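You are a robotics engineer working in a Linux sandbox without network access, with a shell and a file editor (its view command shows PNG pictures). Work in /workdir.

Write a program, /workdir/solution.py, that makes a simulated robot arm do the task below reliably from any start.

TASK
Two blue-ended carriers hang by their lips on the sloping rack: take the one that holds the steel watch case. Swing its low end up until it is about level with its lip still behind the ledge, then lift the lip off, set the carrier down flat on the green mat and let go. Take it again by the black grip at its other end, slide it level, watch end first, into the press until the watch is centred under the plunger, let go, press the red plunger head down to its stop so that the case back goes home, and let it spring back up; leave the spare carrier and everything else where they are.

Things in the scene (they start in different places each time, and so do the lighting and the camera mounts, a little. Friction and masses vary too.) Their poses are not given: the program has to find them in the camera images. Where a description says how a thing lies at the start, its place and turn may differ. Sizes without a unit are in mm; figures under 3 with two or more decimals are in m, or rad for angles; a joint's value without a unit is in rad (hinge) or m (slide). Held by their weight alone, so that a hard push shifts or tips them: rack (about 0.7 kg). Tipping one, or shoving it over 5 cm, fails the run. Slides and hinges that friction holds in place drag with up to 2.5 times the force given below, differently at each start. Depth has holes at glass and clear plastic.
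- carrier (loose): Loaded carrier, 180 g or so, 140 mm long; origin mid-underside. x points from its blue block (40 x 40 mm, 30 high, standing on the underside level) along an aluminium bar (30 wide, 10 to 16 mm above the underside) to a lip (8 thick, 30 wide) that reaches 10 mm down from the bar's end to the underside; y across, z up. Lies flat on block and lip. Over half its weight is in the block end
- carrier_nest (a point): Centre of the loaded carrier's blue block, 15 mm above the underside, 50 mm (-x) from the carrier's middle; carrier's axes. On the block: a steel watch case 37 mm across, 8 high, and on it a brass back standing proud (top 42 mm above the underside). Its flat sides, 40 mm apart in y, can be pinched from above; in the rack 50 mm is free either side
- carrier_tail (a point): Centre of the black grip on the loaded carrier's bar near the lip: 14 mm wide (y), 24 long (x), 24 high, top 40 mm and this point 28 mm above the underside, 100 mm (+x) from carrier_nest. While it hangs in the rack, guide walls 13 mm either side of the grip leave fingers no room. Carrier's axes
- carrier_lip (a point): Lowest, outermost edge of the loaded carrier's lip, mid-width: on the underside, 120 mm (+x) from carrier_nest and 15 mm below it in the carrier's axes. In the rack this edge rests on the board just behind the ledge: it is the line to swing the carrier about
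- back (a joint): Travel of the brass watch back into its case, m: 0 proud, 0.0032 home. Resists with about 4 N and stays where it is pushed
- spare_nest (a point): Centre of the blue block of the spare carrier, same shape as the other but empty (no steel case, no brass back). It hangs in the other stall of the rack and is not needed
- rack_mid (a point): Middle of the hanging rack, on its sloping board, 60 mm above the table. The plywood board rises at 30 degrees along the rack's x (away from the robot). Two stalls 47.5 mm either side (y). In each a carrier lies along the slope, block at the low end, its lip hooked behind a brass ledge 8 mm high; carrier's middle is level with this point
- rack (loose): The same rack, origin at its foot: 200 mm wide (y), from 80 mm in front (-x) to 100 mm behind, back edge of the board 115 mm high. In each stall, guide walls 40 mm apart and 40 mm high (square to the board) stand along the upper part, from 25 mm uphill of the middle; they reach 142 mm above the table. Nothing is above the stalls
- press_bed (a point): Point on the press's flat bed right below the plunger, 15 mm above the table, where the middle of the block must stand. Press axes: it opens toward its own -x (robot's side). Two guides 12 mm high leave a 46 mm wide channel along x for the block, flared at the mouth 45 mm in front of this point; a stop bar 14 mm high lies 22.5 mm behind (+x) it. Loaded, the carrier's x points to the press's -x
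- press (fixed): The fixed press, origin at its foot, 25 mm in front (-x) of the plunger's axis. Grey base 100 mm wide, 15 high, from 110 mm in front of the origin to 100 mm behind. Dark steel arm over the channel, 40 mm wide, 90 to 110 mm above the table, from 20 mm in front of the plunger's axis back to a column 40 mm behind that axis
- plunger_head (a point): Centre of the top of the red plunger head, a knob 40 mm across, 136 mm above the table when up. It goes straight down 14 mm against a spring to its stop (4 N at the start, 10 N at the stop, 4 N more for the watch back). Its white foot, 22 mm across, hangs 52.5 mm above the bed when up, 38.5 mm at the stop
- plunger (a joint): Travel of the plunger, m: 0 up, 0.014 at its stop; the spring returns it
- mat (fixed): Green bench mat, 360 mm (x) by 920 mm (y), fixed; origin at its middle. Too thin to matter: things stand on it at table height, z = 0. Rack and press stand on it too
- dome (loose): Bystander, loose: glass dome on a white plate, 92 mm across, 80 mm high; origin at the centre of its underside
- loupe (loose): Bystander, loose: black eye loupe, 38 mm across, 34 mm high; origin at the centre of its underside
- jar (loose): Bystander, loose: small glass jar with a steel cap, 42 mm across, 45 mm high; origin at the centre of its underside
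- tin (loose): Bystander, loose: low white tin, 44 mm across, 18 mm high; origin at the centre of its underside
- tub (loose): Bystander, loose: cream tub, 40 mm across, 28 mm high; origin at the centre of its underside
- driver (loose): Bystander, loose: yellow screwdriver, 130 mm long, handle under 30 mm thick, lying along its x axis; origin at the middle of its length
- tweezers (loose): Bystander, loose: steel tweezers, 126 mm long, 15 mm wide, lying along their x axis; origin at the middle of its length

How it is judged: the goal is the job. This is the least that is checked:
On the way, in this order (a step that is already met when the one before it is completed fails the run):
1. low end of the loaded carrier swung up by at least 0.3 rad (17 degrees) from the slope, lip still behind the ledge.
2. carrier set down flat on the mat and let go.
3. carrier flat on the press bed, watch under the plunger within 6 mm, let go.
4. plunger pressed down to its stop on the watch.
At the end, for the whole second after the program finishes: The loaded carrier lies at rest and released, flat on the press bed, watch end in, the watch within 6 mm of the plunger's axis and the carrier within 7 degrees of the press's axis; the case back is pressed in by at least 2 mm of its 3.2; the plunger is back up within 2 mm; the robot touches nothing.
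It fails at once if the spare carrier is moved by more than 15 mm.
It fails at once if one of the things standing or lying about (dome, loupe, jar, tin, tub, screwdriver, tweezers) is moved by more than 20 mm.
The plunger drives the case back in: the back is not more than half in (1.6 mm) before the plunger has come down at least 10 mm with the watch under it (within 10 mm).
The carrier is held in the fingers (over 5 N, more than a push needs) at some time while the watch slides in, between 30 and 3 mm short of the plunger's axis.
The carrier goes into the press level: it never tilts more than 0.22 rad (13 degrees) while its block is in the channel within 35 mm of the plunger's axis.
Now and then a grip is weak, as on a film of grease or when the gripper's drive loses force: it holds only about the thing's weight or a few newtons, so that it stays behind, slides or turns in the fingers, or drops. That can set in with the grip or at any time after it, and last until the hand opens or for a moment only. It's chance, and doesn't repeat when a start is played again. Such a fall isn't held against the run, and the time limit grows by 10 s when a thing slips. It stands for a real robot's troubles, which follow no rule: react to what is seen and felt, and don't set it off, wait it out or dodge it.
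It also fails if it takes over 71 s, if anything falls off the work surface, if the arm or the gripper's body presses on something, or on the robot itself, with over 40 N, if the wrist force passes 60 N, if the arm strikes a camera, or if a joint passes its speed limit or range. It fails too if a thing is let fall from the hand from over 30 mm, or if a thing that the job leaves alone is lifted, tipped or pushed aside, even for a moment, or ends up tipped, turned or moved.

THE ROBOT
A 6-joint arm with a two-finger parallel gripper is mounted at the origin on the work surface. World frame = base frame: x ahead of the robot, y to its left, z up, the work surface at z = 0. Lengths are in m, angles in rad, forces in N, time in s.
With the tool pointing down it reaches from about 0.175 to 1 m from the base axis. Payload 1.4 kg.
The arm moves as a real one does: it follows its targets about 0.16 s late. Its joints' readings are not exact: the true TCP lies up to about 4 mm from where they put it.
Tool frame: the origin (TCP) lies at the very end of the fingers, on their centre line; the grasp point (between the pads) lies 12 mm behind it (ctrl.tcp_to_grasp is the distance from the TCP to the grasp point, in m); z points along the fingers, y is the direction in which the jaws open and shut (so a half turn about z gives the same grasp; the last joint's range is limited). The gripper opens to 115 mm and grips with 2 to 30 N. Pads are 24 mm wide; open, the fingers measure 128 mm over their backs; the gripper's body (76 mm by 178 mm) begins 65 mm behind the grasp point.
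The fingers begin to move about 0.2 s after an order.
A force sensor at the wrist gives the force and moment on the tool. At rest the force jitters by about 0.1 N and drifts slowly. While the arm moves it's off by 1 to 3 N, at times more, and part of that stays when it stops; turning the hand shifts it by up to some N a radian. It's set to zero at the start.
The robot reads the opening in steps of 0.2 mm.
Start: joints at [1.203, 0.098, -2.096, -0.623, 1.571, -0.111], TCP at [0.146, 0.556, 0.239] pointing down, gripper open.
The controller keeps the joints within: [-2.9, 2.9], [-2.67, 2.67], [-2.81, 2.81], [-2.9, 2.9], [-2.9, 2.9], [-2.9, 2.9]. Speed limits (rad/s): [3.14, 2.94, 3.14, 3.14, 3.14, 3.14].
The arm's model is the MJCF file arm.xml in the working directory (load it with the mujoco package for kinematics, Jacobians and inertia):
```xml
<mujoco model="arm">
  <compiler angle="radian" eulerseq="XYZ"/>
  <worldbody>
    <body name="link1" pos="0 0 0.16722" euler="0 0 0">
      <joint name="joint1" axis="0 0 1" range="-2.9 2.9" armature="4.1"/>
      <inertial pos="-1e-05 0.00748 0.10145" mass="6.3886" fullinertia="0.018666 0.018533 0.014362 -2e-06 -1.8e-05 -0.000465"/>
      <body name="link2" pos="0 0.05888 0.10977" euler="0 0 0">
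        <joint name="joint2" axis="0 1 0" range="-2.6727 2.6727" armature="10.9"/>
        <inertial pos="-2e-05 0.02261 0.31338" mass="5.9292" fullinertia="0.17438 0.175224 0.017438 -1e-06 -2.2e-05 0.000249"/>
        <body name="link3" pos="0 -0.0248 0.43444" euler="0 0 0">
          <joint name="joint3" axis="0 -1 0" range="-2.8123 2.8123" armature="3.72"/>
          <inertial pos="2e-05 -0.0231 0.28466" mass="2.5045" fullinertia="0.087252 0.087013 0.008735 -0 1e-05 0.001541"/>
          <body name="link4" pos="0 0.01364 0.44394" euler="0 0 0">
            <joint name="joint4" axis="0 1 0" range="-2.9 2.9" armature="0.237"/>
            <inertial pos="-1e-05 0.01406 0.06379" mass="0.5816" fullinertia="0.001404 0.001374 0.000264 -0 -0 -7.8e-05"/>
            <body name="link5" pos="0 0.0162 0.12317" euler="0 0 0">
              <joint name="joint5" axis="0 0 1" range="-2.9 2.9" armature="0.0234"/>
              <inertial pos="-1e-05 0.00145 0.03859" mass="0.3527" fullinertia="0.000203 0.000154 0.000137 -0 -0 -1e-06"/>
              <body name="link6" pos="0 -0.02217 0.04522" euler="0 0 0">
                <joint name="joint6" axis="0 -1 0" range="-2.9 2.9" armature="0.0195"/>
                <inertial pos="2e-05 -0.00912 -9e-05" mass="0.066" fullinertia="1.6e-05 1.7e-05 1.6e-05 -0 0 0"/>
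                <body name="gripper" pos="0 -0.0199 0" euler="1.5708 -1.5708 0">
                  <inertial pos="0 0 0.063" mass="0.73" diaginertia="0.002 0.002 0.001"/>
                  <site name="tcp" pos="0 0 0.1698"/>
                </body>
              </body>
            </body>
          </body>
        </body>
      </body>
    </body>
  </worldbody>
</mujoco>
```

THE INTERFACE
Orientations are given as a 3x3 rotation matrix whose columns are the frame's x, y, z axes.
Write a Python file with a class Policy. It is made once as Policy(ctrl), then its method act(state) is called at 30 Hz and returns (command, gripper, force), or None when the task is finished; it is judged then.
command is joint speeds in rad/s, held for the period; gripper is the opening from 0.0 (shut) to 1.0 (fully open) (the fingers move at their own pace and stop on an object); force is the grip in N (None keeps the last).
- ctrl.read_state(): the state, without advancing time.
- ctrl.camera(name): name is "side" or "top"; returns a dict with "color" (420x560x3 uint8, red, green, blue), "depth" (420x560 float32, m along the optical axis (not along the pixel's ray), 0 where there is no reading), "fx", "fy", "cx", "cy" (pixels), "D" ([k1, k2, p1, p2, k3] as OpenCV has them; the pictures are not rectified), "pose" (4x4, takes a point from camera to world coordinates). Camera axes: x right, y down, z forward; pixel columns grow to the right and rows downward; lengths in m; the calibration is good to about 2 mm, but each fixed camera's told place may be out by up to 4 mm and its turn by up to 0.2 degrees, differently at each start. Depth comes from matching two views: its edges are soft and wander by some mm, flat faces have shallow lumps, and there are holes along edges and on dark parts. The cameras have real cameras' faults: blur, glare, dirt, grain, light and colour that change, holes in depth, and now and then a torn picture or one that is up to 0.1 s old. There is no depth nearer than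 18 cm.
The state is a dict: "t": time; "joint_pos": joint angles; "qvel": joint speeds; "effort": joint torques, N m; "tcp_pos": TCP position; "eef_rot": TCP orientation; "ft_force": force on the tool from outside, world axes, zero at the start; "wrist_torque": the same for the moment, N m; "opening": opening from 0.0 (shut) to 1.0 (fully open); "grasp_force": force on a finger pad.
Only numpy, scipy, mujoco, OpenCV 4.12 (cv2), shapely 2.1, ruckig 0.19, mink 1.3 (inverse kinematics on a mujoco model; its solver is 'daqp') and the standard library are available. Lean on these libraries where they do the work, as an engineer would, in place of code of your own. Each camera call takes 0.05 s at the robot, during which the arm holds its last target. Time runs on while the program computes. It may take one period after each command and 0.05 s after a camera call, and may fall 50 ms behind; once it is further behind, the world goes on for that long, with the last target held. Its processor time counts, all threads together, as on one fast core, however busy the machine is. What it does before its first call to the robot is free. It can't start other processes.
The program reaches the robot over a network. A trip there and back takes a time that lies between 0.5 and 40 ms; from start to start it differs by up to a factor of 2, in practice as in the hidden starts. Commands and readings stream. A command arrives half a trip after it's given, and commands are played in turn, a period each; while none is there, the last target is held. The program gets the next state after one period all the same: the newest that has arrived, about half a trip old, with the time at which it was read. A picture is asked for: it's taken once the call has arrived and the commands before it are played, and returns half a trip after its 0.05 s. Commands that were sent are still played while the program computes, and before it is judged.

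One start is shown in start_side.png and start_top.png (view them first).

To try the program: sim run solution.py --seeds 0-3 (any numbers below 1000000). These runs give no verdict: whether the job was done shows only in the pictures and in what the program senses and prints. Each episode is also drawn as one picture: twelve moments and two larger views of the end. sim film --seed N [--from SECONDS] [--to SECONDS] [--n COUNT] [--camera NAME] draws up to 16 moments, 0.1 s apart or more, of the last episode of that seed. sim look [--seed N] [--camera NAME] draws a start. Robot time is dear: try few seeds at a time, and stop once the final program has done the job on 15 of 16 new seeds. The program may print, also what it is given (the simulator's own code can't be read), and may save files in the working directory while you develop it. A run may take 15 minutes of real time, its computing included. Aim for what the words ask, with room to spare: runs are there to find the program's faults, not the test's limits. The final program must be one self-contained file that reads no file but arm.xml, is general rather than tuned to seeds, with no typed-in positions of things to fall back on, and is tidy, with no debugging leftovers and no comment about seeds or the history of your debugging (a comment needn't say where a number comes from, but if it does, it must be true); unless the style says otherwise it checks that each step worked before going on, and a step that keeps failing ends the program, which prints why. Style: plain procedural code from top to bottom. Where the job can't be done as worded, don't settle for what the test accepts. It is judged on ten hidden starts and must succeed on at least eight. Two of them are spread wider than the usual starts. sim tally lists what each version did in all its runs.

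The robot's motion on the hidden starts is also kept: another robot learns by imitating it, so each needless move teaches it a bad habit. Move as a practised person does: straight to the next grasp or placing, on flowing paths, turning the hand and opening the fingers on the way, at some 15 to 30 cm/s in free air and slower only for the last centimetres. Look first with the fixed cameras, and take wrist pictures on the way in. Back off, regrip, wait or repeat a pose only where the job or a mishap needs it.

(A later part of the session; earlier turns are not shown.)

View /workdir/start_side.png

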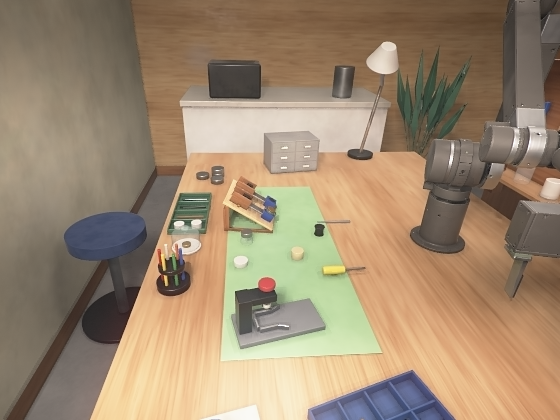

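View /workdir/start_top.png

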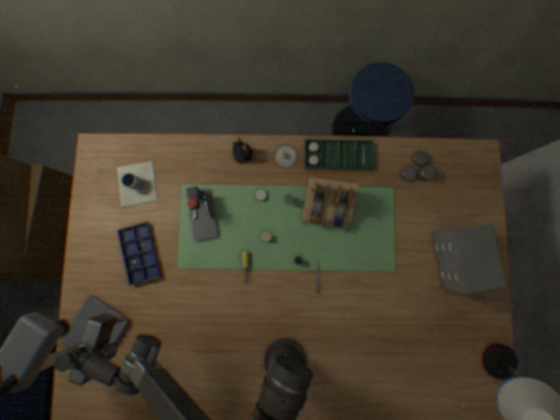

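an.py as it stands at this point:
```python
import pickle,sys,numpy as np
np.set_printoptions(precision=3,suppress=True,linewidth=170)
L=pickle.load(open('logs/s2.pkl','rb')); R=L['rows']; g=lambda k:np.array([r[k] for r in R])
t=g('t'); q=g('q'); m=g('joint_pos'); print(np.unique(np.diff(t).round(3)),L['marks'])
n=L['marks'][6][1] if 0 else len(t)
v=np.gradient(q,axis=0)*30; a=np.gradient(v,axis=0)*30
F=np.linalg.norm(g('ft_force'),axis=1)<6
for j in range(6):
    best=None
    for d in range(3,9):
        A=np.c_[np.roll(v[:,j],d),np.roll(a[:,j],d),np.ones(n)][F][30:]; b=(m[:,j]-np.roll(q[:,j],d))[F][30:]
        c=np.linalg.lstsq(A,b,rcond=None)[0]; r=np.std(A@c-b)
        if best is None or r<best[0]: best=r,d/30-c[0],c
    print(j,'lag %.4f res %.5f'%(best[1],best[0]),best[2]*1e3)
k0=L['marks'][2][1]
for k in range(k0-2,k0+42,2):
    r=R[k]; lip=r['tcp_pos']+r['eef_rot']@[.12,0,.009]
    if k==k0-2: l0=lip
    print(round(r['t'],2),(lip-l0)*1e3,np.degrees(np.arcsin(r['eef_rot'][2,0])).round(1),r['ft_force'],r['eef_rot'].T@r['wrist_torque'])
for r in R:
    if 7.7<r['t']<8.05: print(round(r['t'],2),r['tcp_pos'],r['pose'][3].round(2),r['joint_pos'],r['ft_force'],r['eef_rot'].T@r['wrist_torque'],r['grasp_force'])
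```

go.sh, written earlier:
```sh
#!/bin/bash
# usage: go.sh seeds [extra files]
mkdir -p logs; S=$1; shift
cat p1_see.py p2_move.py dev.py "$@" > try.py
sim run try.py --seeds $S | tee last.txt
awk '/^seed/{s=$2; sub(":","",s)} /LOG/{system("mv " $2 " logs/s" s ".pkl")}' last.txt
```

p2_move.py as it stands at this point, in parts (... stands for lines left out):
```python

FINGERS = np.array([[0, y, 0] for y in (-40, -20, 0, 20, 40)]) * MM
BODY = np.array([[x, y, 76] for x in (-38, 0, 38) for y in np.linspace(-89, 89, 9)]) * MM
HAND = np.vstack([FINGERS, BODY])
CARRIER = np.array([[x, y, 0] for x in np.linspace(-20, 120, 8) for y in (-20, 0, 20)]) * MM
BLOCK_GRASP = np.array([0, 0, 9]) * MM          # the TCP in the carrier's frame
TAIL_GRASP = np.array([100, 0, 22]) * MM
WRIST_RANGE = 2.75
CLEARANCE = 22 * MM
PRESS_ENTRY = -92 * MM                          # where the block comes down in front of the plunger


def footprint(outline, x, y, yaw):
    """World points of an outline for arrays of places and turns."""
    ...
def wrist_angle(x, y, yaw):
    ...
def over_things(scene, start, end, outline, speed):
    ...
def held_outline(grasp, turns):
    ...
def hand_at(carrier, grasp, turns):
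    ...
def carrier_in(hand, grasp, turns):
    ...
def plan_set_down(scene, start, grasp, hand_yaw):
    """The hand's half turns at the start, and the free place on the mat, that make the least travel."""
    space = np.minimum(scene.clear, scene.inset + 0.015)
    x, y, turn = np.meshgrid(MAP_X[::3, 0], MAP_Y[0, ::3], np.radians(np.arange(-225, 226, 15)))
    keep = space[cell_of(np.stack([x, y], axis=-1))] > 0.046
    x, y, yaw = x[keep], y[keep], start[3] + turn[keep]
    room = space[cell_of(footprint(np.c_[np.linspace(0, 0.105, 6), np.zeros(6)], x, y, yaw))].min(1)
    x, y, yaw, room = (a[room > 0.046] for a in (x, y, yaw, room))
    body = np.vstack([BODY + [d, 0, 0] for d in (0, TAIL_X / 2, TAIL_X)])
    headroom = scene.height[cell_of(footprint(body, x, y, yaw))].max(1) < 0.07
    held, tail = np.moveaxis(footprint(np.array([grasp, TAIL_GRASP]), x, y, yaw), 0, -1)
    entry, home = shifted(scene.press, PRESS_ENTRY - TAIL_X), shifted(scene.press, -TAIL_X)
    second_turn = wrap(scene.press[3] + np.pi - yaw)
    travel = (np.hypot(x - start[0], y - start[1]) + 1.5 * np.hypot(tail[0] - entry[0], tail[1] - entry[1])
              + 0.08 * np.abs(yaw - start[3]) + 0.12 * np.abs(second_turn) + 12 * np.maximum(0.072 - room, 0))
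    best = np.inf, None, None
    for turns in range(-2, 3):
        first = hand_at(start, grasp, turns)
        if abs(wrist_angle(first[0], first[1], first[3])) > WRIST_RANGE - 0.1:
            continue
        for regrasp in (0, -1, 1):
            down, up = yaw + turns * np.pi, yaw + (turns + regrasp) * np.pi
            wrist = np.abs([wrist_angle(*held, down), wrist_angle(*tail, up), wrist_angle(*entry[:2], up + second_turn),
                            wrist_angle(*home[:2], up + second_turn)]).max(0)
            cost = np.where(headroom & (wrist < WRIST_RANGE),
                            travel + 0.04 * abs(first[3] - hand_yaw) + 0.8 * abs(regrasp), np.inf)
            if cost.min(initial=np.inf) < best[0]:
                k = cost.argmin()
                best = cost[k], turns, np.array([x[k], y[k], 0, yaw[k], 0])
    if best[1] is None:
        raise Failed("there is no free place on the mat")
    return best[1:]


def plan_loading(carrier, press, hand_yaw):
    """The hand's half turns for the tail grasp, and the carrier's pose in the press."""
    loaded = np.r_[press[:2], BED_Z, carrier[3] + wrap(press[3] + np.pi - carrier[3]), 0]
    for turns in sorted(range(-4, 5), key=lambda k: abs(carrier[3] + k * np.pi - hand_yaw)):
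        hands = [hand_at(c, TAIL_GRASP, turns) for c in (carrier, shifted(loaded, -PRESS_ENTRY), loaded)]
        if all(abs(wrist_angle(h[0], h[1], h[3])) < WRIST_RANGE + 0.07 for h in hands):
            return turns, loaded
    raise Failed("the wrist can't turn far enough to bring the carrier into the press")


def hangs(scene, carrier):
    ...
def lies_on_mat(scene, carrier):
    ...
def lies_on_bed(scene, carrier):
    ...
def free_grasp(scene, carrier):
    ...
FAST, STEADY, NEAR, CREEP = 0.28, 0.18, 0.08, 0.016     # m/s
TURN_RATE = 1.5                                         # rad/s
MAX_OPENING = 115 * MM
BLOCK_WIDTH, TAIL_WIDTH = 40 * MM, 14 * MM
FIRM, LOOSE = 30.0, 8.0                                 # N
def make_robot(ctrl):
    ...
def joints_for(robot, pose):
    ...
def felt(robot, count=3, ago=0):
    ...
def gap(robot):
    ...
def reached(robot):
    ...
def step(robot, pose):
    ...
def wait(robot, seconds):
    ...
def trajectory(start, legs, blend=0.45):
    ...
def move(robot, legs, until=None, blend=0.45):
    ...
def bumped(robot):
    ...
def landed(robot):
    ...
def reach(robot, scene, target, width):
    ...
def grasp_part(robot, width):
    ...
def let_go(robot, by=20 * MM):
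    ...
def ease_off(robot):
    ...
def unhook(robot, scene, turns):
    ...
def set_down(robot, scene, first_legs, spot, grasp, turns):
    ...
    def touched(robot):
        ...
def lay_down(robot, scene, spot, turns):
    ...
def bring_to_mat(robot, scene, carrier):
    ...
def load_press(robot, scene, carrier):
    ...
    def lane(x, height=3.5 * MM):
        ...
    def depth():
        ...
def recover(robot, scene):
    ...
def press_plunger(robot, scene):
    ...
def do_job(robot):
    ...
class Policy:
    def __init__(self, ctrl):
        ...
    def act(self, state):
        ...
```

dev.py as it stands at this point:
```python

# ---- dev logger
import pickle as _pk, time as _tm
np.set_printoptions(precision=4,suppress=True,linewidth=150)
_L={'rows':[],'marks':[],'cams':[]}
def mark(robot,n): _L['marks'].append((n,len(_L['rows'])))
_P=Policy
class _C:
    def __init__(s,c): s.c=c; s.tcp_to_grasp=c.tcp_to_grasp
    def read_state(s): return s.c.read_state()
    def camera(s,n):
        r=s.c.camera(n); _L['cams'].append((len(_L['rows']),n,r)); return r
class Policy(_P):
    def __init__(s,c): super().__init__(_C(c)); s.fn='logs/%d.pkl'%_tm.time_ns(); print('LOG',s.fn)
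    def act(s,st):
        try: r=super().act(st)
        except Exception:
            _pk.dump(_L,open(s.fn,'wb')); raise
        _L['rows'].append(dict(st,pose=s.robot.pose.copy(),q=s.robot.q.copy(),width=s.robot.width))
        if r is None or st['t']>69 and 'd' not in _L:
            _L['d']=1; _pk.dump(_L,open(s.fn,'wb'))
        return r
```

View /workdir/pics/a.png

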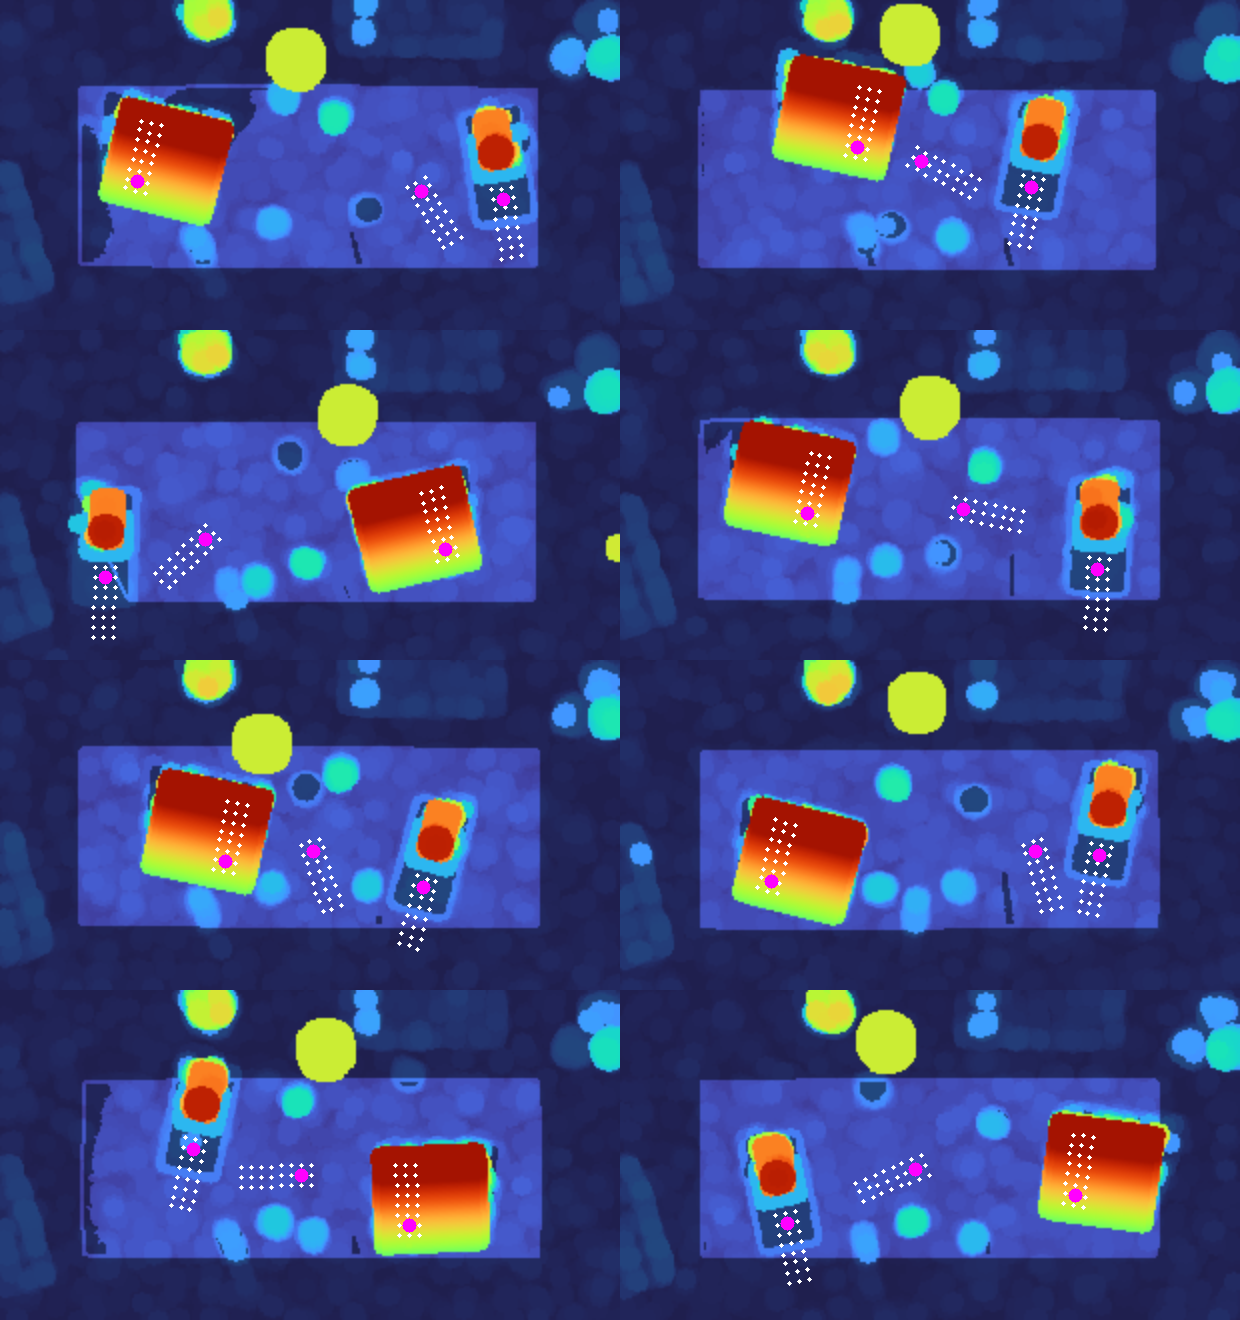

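```bash
cd /workdir; sed -i 's/^WRIST_RANGE = 2.75/WRIST_RANGE = 2.8/; s/> WRIST_RANGE - 0.1:/> WRIST_RANGE - 0.15:/; s/WRIST_RANGE + 0.07/WRIST_RANGE + 0.03/' p2_move.py
sed -i "s/if r is None or st\['t'\]>69 and 'd' not in _L:/if r is None or np.linalg.norm(st['ft_force'])>45 or st['t']>69 and 'd' not in _L:/" dev.py
./go.sh 1,2,4,7
```

```text
seed 1: ran (24.92 s, 0.21 s of it while the program computed)
  peaks (forces smoothed over 0.04 s; joint_speed as a share of its limit): {'wrist_N': 32.45, 'joint_speed': 0.28}
  printed:
    LOG logs/1799215610119373163.pkl
    press [ 0.4958  0.4043 -0.     -0.0326  0.    ] rack [ 0.4923 -0.2142  0.      0.2228  0.    ] -1.0 turns 0 spot [0.48   0.208  0.     2.3172 0.    ]
    TOPS [np.float64(33.98228049524838), np.float64(26.908692807189883)]
    STOP 0.008090140678107654 [-0.     -0.0001  0.      0.      0.    ]
    PRESS 0.13794719598140207 0.013894203280499187 6.435293111941505 16.016213504575177 21.566530020367928
    FOLLOWED -0.0006467246615045885
    Done: the case back is home.
seed 2: ran (22.62 s, 0.14 s of it while the program computed)
  peaks (forces smoothed over 0.04 s; joint_speed as a share of its limit): {'wrist_N': 31.46, 'joint_speed': 0.41}
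  printed:
    LOG logs/1799215610071268313.pkl
    press [ 0.5309 -0.2538  0.     -0.2502  0.    ] rack [ 0.5463  0.2057  0.     -0.2076  0.    ] -1.0 turns 0 spot [ 0.516  -0.008   0.     -2.8256  0.    ]
    TOPS [np.float64(38.461973477110014), np.float64(30.620253599885725)]
    STOP -0.003764424082162968 [0. 0. 0. 0. 0.]
    PRESS 0.1376746027571841 0.013738068327973516 7.343889862692922 14.319431064754143 20.973248864325313
    FOLLOWED 0.00018524063578714833
    Done: the case back is home.
seed 4: ran (25.31 s, 0.18 s of it while the program computed)
  peaks (forces smoothed over 0.04 s; joint_speed as a share of its limit): {'wrist_N': 30.18, 'joint_speed': 0.5}
  printed:
    LOG logs/1799215610004471303.pkl
    press [ 0.6151 -0.2222 -0.     -0.1933  0.    ] rack [ 0.655   0.1816  0.     -0.2146  0.    ] -1.0 turns 0 spot [ 0.576   0.016   0.     -2.0472  0.    ]
    TOPS [np.float64(32.82607107425459), np.float64(27.691945105299023)]
    STOP 0.004903906735268053 [-0. -0.  0.  0.  0.]
    PRESS 0.13819435009836922 0.014115421515585952 7.231795837866885 13.973193765374518 19.992229670060862
    FOLLOWED 0.00020096119576662463
    Done: the case back is home.
seed 7: ran (38.63 s, 0.33 s of it while the program computed)
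  peaks (forces smoothed over 0.04 s; joint_speed as a share of its limit): {'wrist_N': 31.23, 'joint_speed': 0.56}
  printed:
    LOG logs/1799215609970326335.pkl
    press [0.5227 0.3037 0.     0.2028 0.    ] rack [ 0.5243 -0.3435  0.     -0.1385  0.    ] 1.0 turns -1 spot [0.54   0.028  0.     1.9559 0.    ]
    TOPS [np.float64(33.00073929699501), np.float64(22.755238072414762)]
    Mishap: the block sank
    FOUND [ 0.4495  0.2875  0.0173 -2.9899 -0.1722] [8463, 8462, 13084, 13078] 3.9281637987583853
    press [0.5227 0.3037 0.     0.2028 0.    ] rack [ 0.5243 -0.3435  0.     -0.1385  0.    ] 1.0 turns 1 spot [ 0.6     0.172   0.     -2.9899  0.    ]
    STOP 0.001332974492212925 [0. 0. 0. 0. 0.]
    PRESS 0.13768554596308535 0.013704280178574835 6.840863206129516 13.37125443279852 18.921688154266967
    FOLLOWED -7.032429728104361e-05
    Done: the case back is home.
seed 1 drawn, picture: /workdir/pics/film_14_1.png
seed 2 drawn, picture: /workdir/pics/film_14_2.png
seed 4 drawn, picture: /workdir/pics/film_14_4.png
seed 7 drawn, picture: /workdir/pics/film_14_7.png
4 run
```

```bash
cd /workdir; python plot.py 1; cp pics/plot.png pics/plot1.png; python plot.py 7 9 30
```

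View /workdir/pics/plot1.png

View /workdir/pics/plot.png

View /workdir/pics/film_14_7.png

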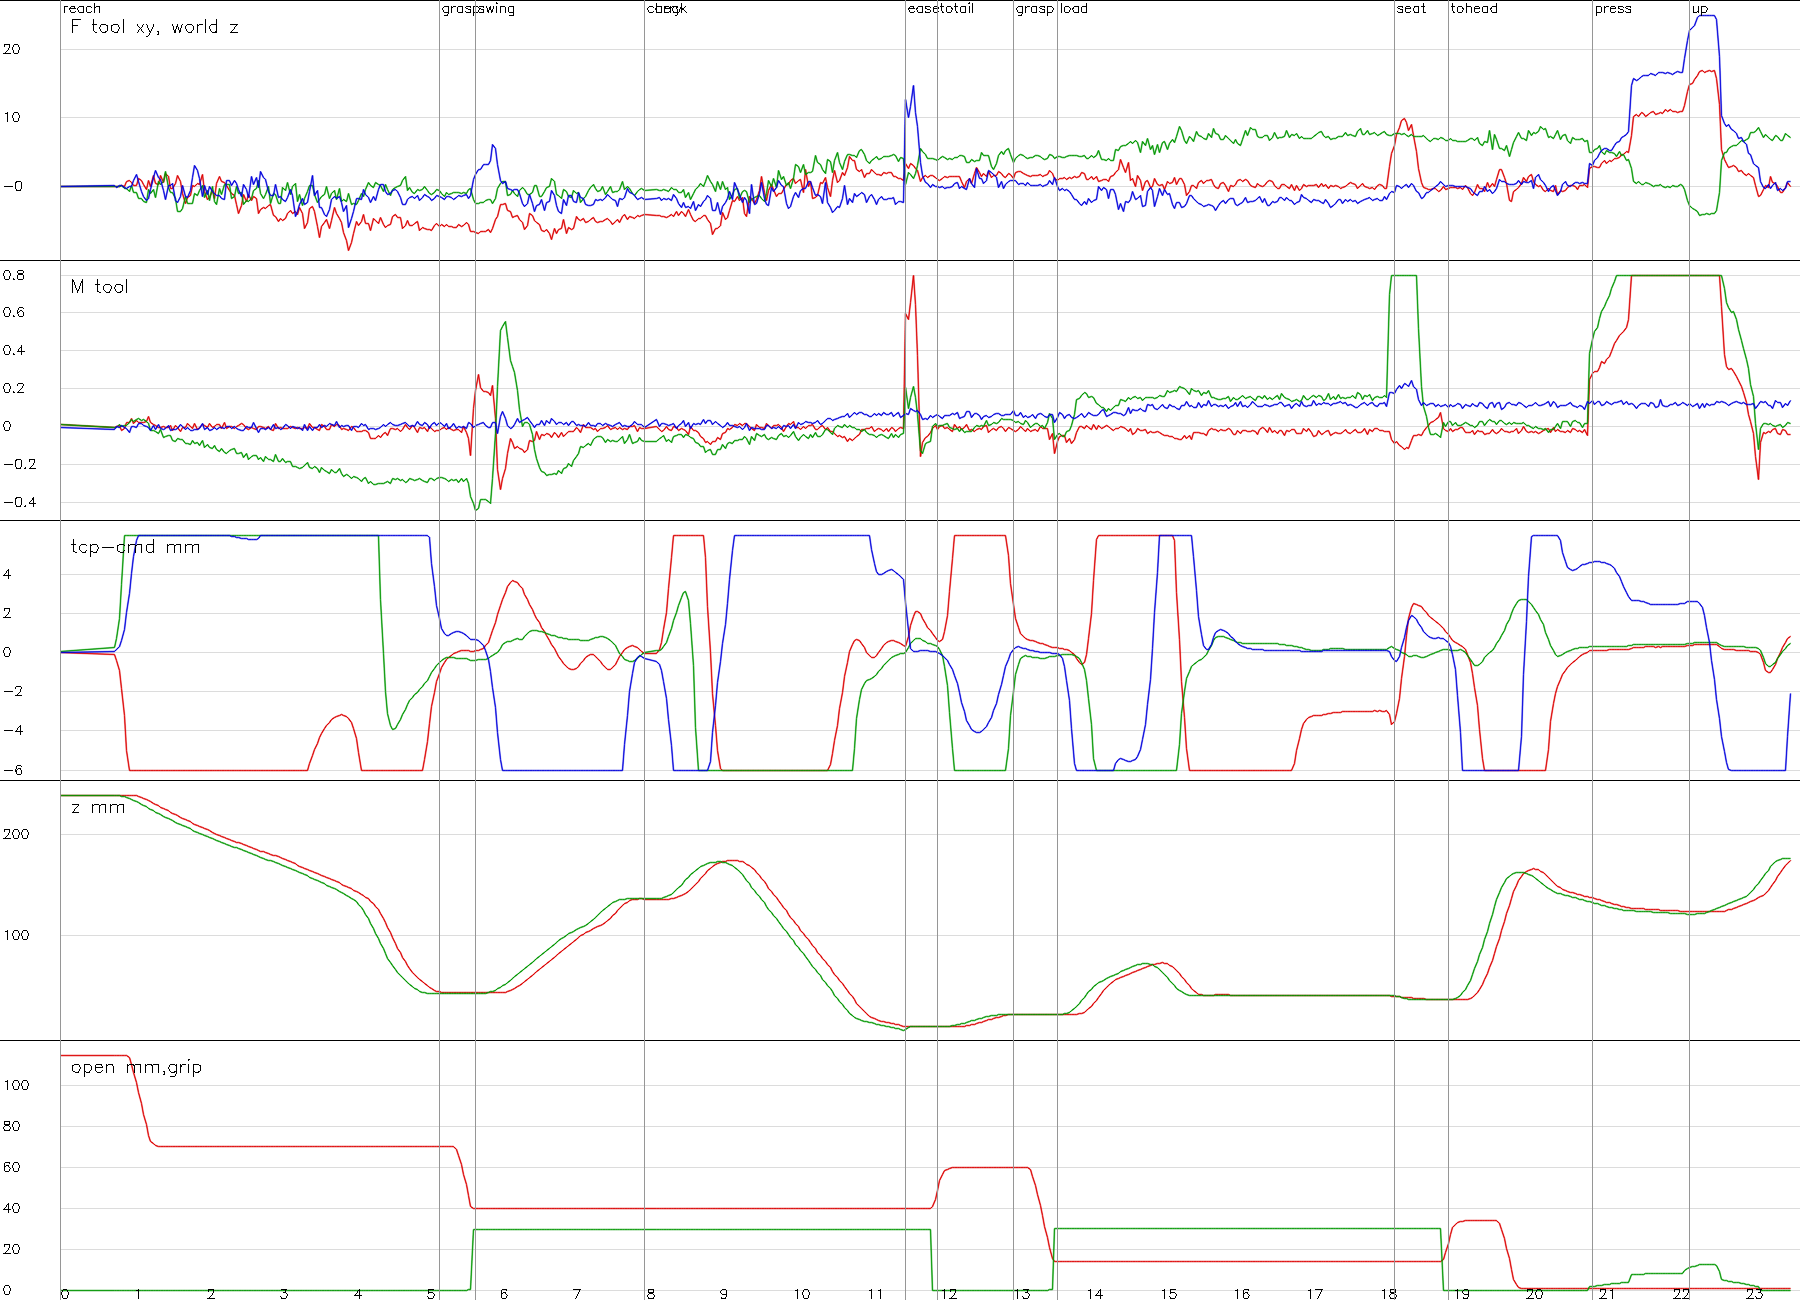

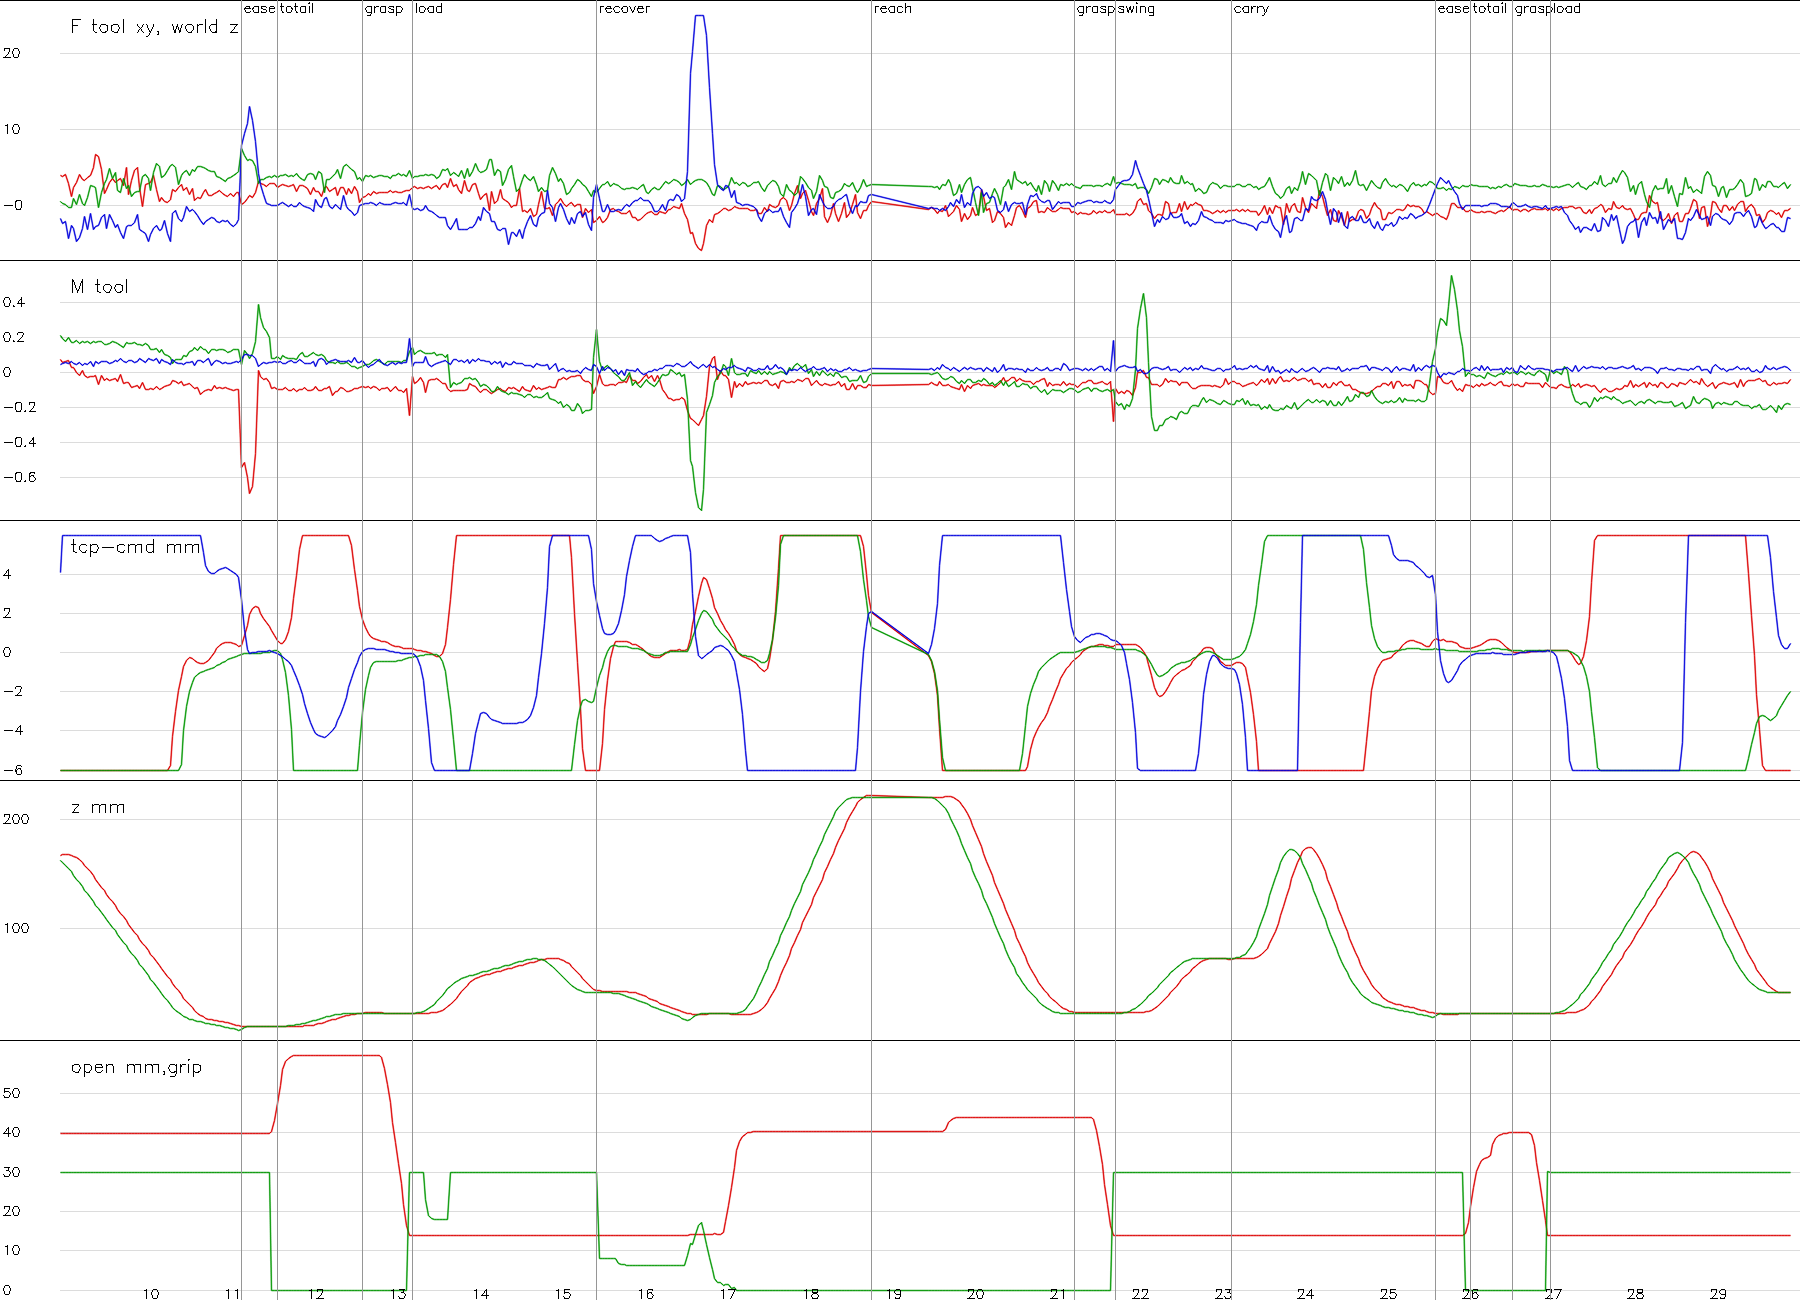

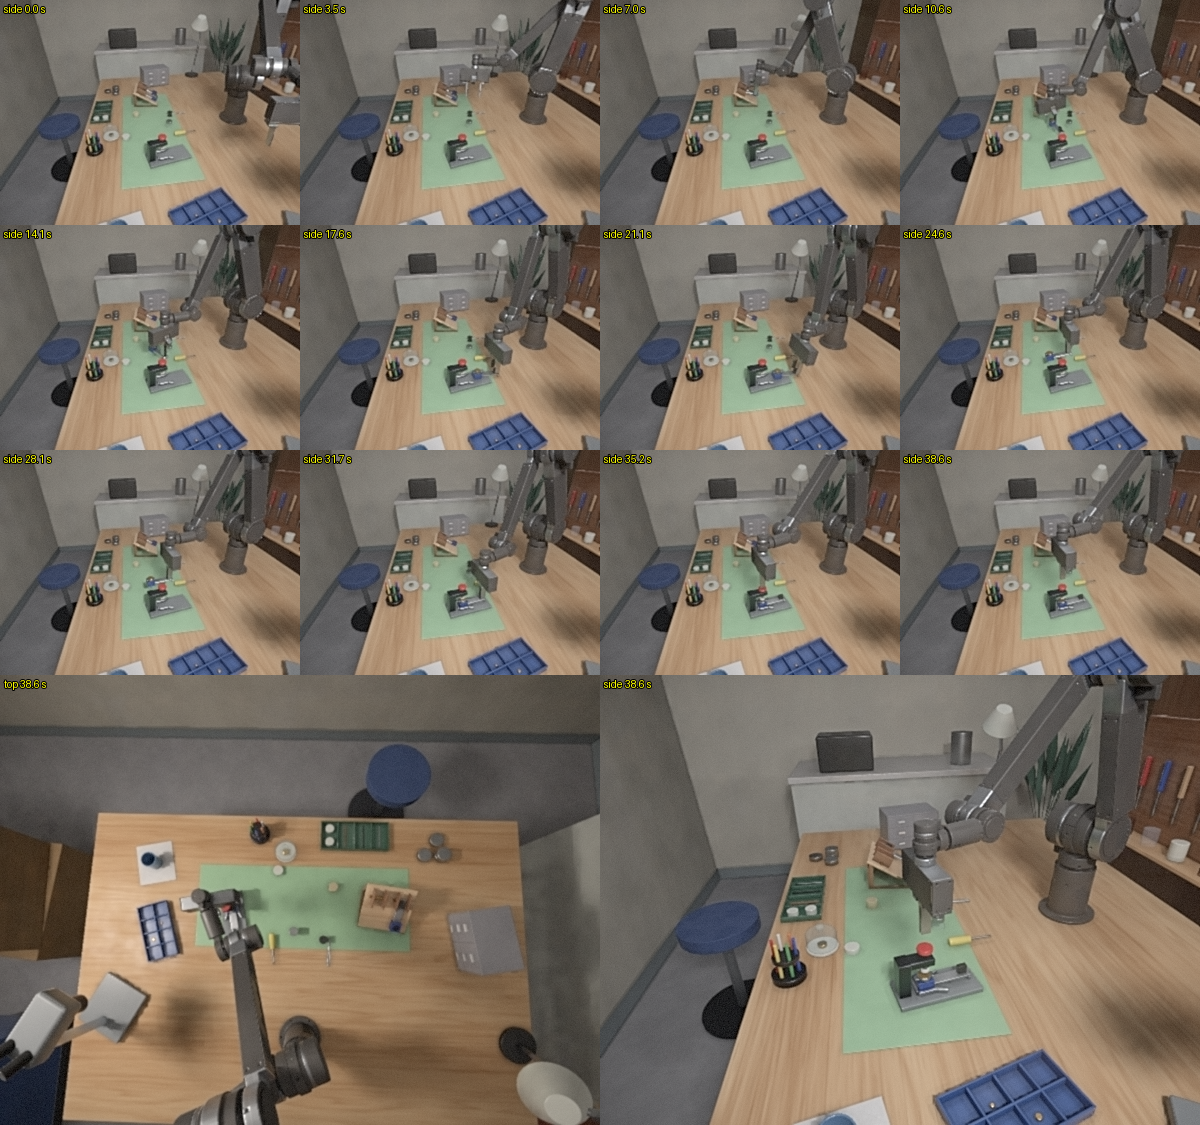

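```bash
cd /workdir; cat > an.py <<'E'
import pickle,sys,numpy as np
from scipy.signal import savgol_filter as sg
np.set_printoptions(precision=3,suppress=True,linewidth=170)
for s in (1,2,4,7):
    L=pickle.load(open(f'logs/s{s}.pkl','rb')); R=L['rows']; g=lambda k:np.array([r[k] for r in R]); mk=L['marks']
    rot=g('eef_rot'); tool=lambda v:np.einsum('nji,nj->ni',rot,v); M=tool(g('wrist_torque')); p=g('tcp_pos')
    a=sg(p,5,2,deriv=2,delta=1/30,axis=0); at=tool(a); gt=tool(np.tile([0,0,9.81],(len(p),1))); q=g('joint_pos')
    for i,(n,k) in enumerate(mk):
        if n in('reach','load','carry'):
            sl=slice(k+20 if n=='load' else k+2,mk[i+1][1]-8)
            for ax,o in((1,0),(0,1)):
                A=np.c_[at[sl,o],at[sl,2],gt[sl,o],q[sl,5],np.ones(len(p))[sl]]
                if n!='reach': A[:,2]=0
                c=np.linalg.lstsq(A,M[sl,ax],rcond=None)[0]; r=A@c-M[sl,ax]
                print(s,n,'M'+'xy'[ax],c,'res %.3f max %.3f raw %.3f'%(r.std(),abs(r).max(),M[sl,ax].std()))
E
python an.py
```

```text
1 reach My [-0.08  -0.007 -0.055  0.007 -0.011] res 0.012 max 0.031 raw 0.101
1 reach Mx [ 0.054 -0.008  0.116  0.01   0.003] res 0.011 max 0.032 raw 0.019
1 carry My [-0.097 -0.001  0.    -0.03  -0.099] res 0.011 max 0.032 raw 0.033
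1 carry Mx [ 0.109  0.034  0.    -0.003 -0.008] res 0.011 max 0.026 raw 0.027
1 load My [-0.108 -0.016 -0.    -0.006  0.143] res 0.009 max 0.024 raw 0.022
1 load Mx [0.108 0.022 0.    0.02  0.022] res 0.011 max 0.027 raw 0.015
2 reach My [-0.07  -0.018 -0.053  0.013  0.004] res 0.011 max 0.030 raw 0.095
2 reach Mx [ 0.054 -0.019 -0.373 -0.043 -0.   ] res 0.011 max 0.026 raw 0.022
2 carry My [-0.129  0.051  0.    -0.008 -0.004] res 0.011 max 0.031 raw 0.020
2 carry Mx [ 0.087 -0.004  0.     0.015 -0.005] res 0.011 max 0.029 raw 0.020
2 load My [-0.089 -0.007  0.    -0.074  0.345] res 0.010 max 0.028 raw 0.014
2 load Mx [ 0.092  0.004 -0.    -0.035  0.126] res 0.011 max 0.027 raw 0.019
4 reach My [-0.019  0.069 -0.012 -0.483 -0.028] res 0.014 max 0.039 raw 0.113
4 reach Mx [ 0.045 -0.015 -0.406  0.299  0.028] res 0.012 max 0.049 raw 0.050
4 carry My [-0.071 -0.007  0.    -0.111  0.017] res 0.012 max 0.032 raw 0.069
4 carry Mx [ 0.073  0.047 -0.     0.     0.141] res 0.015 max 0.042 raw 0.022
4 load My [-0.068  0.02   0.    -0.036 -0.124] res 0.013 max 0.037 raw 0.025
4 load Mx [0.101 0.015 0.    0.116 0.168] res 0.012 max 0.037 raw 0.037
7 reach My [-0.111  0.01  -0.162 -0.143 -0.038] res 0.013 max 0.031 raw 0.146
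7 reach Mx [ 0.213 -0.126  0.625  0.013 -0.063] res 0.031 max 0.087 raw 0.048
7 carry My [-0.113  0.006  0.     0.007  0.135] res 0.014 max 0.034 raw 0.033
7 carry Mx [ 0.109 -0.019  0.     0.08  -0.2  ] res 0.013 max 0.038 raw 0.054
7 load My [-0.114 -0.012  0.     0.069 -0.181] res 0.010 max 0.032 raw 0.045
7 load Mx [ 0.137 -0.019  0.    -0.05  -0.057] res 0.011 max 0.025 raw 0.025
7 reach My [-0.052 -0.01  -0.097  0.308 -0.071] res 0.011 max 0.020 raw 0.028
7 reach Mx [ 0.052 -0.004  0.185 -0.002 -0.065] res 0.011 max 0.025 raw 0.018
7 carry My [-0.103  0.003 -0.    -0.023 -0.169] res 0.013 max 0.034 raw 0.026
7 carry Mx [ 0.115 -0.002  0.    -0.017 -0.067] res 0.011 max 0.030 raw 0.023
7 load My [-0.09   0.007 -0.    -0.014 -0.174] res 0.011 max 0.032 raw 0.016
7 load Mx [ 0.107  0.     0.     0.033 -0.078] res 0.011 max 0.027 raw 0.015
```

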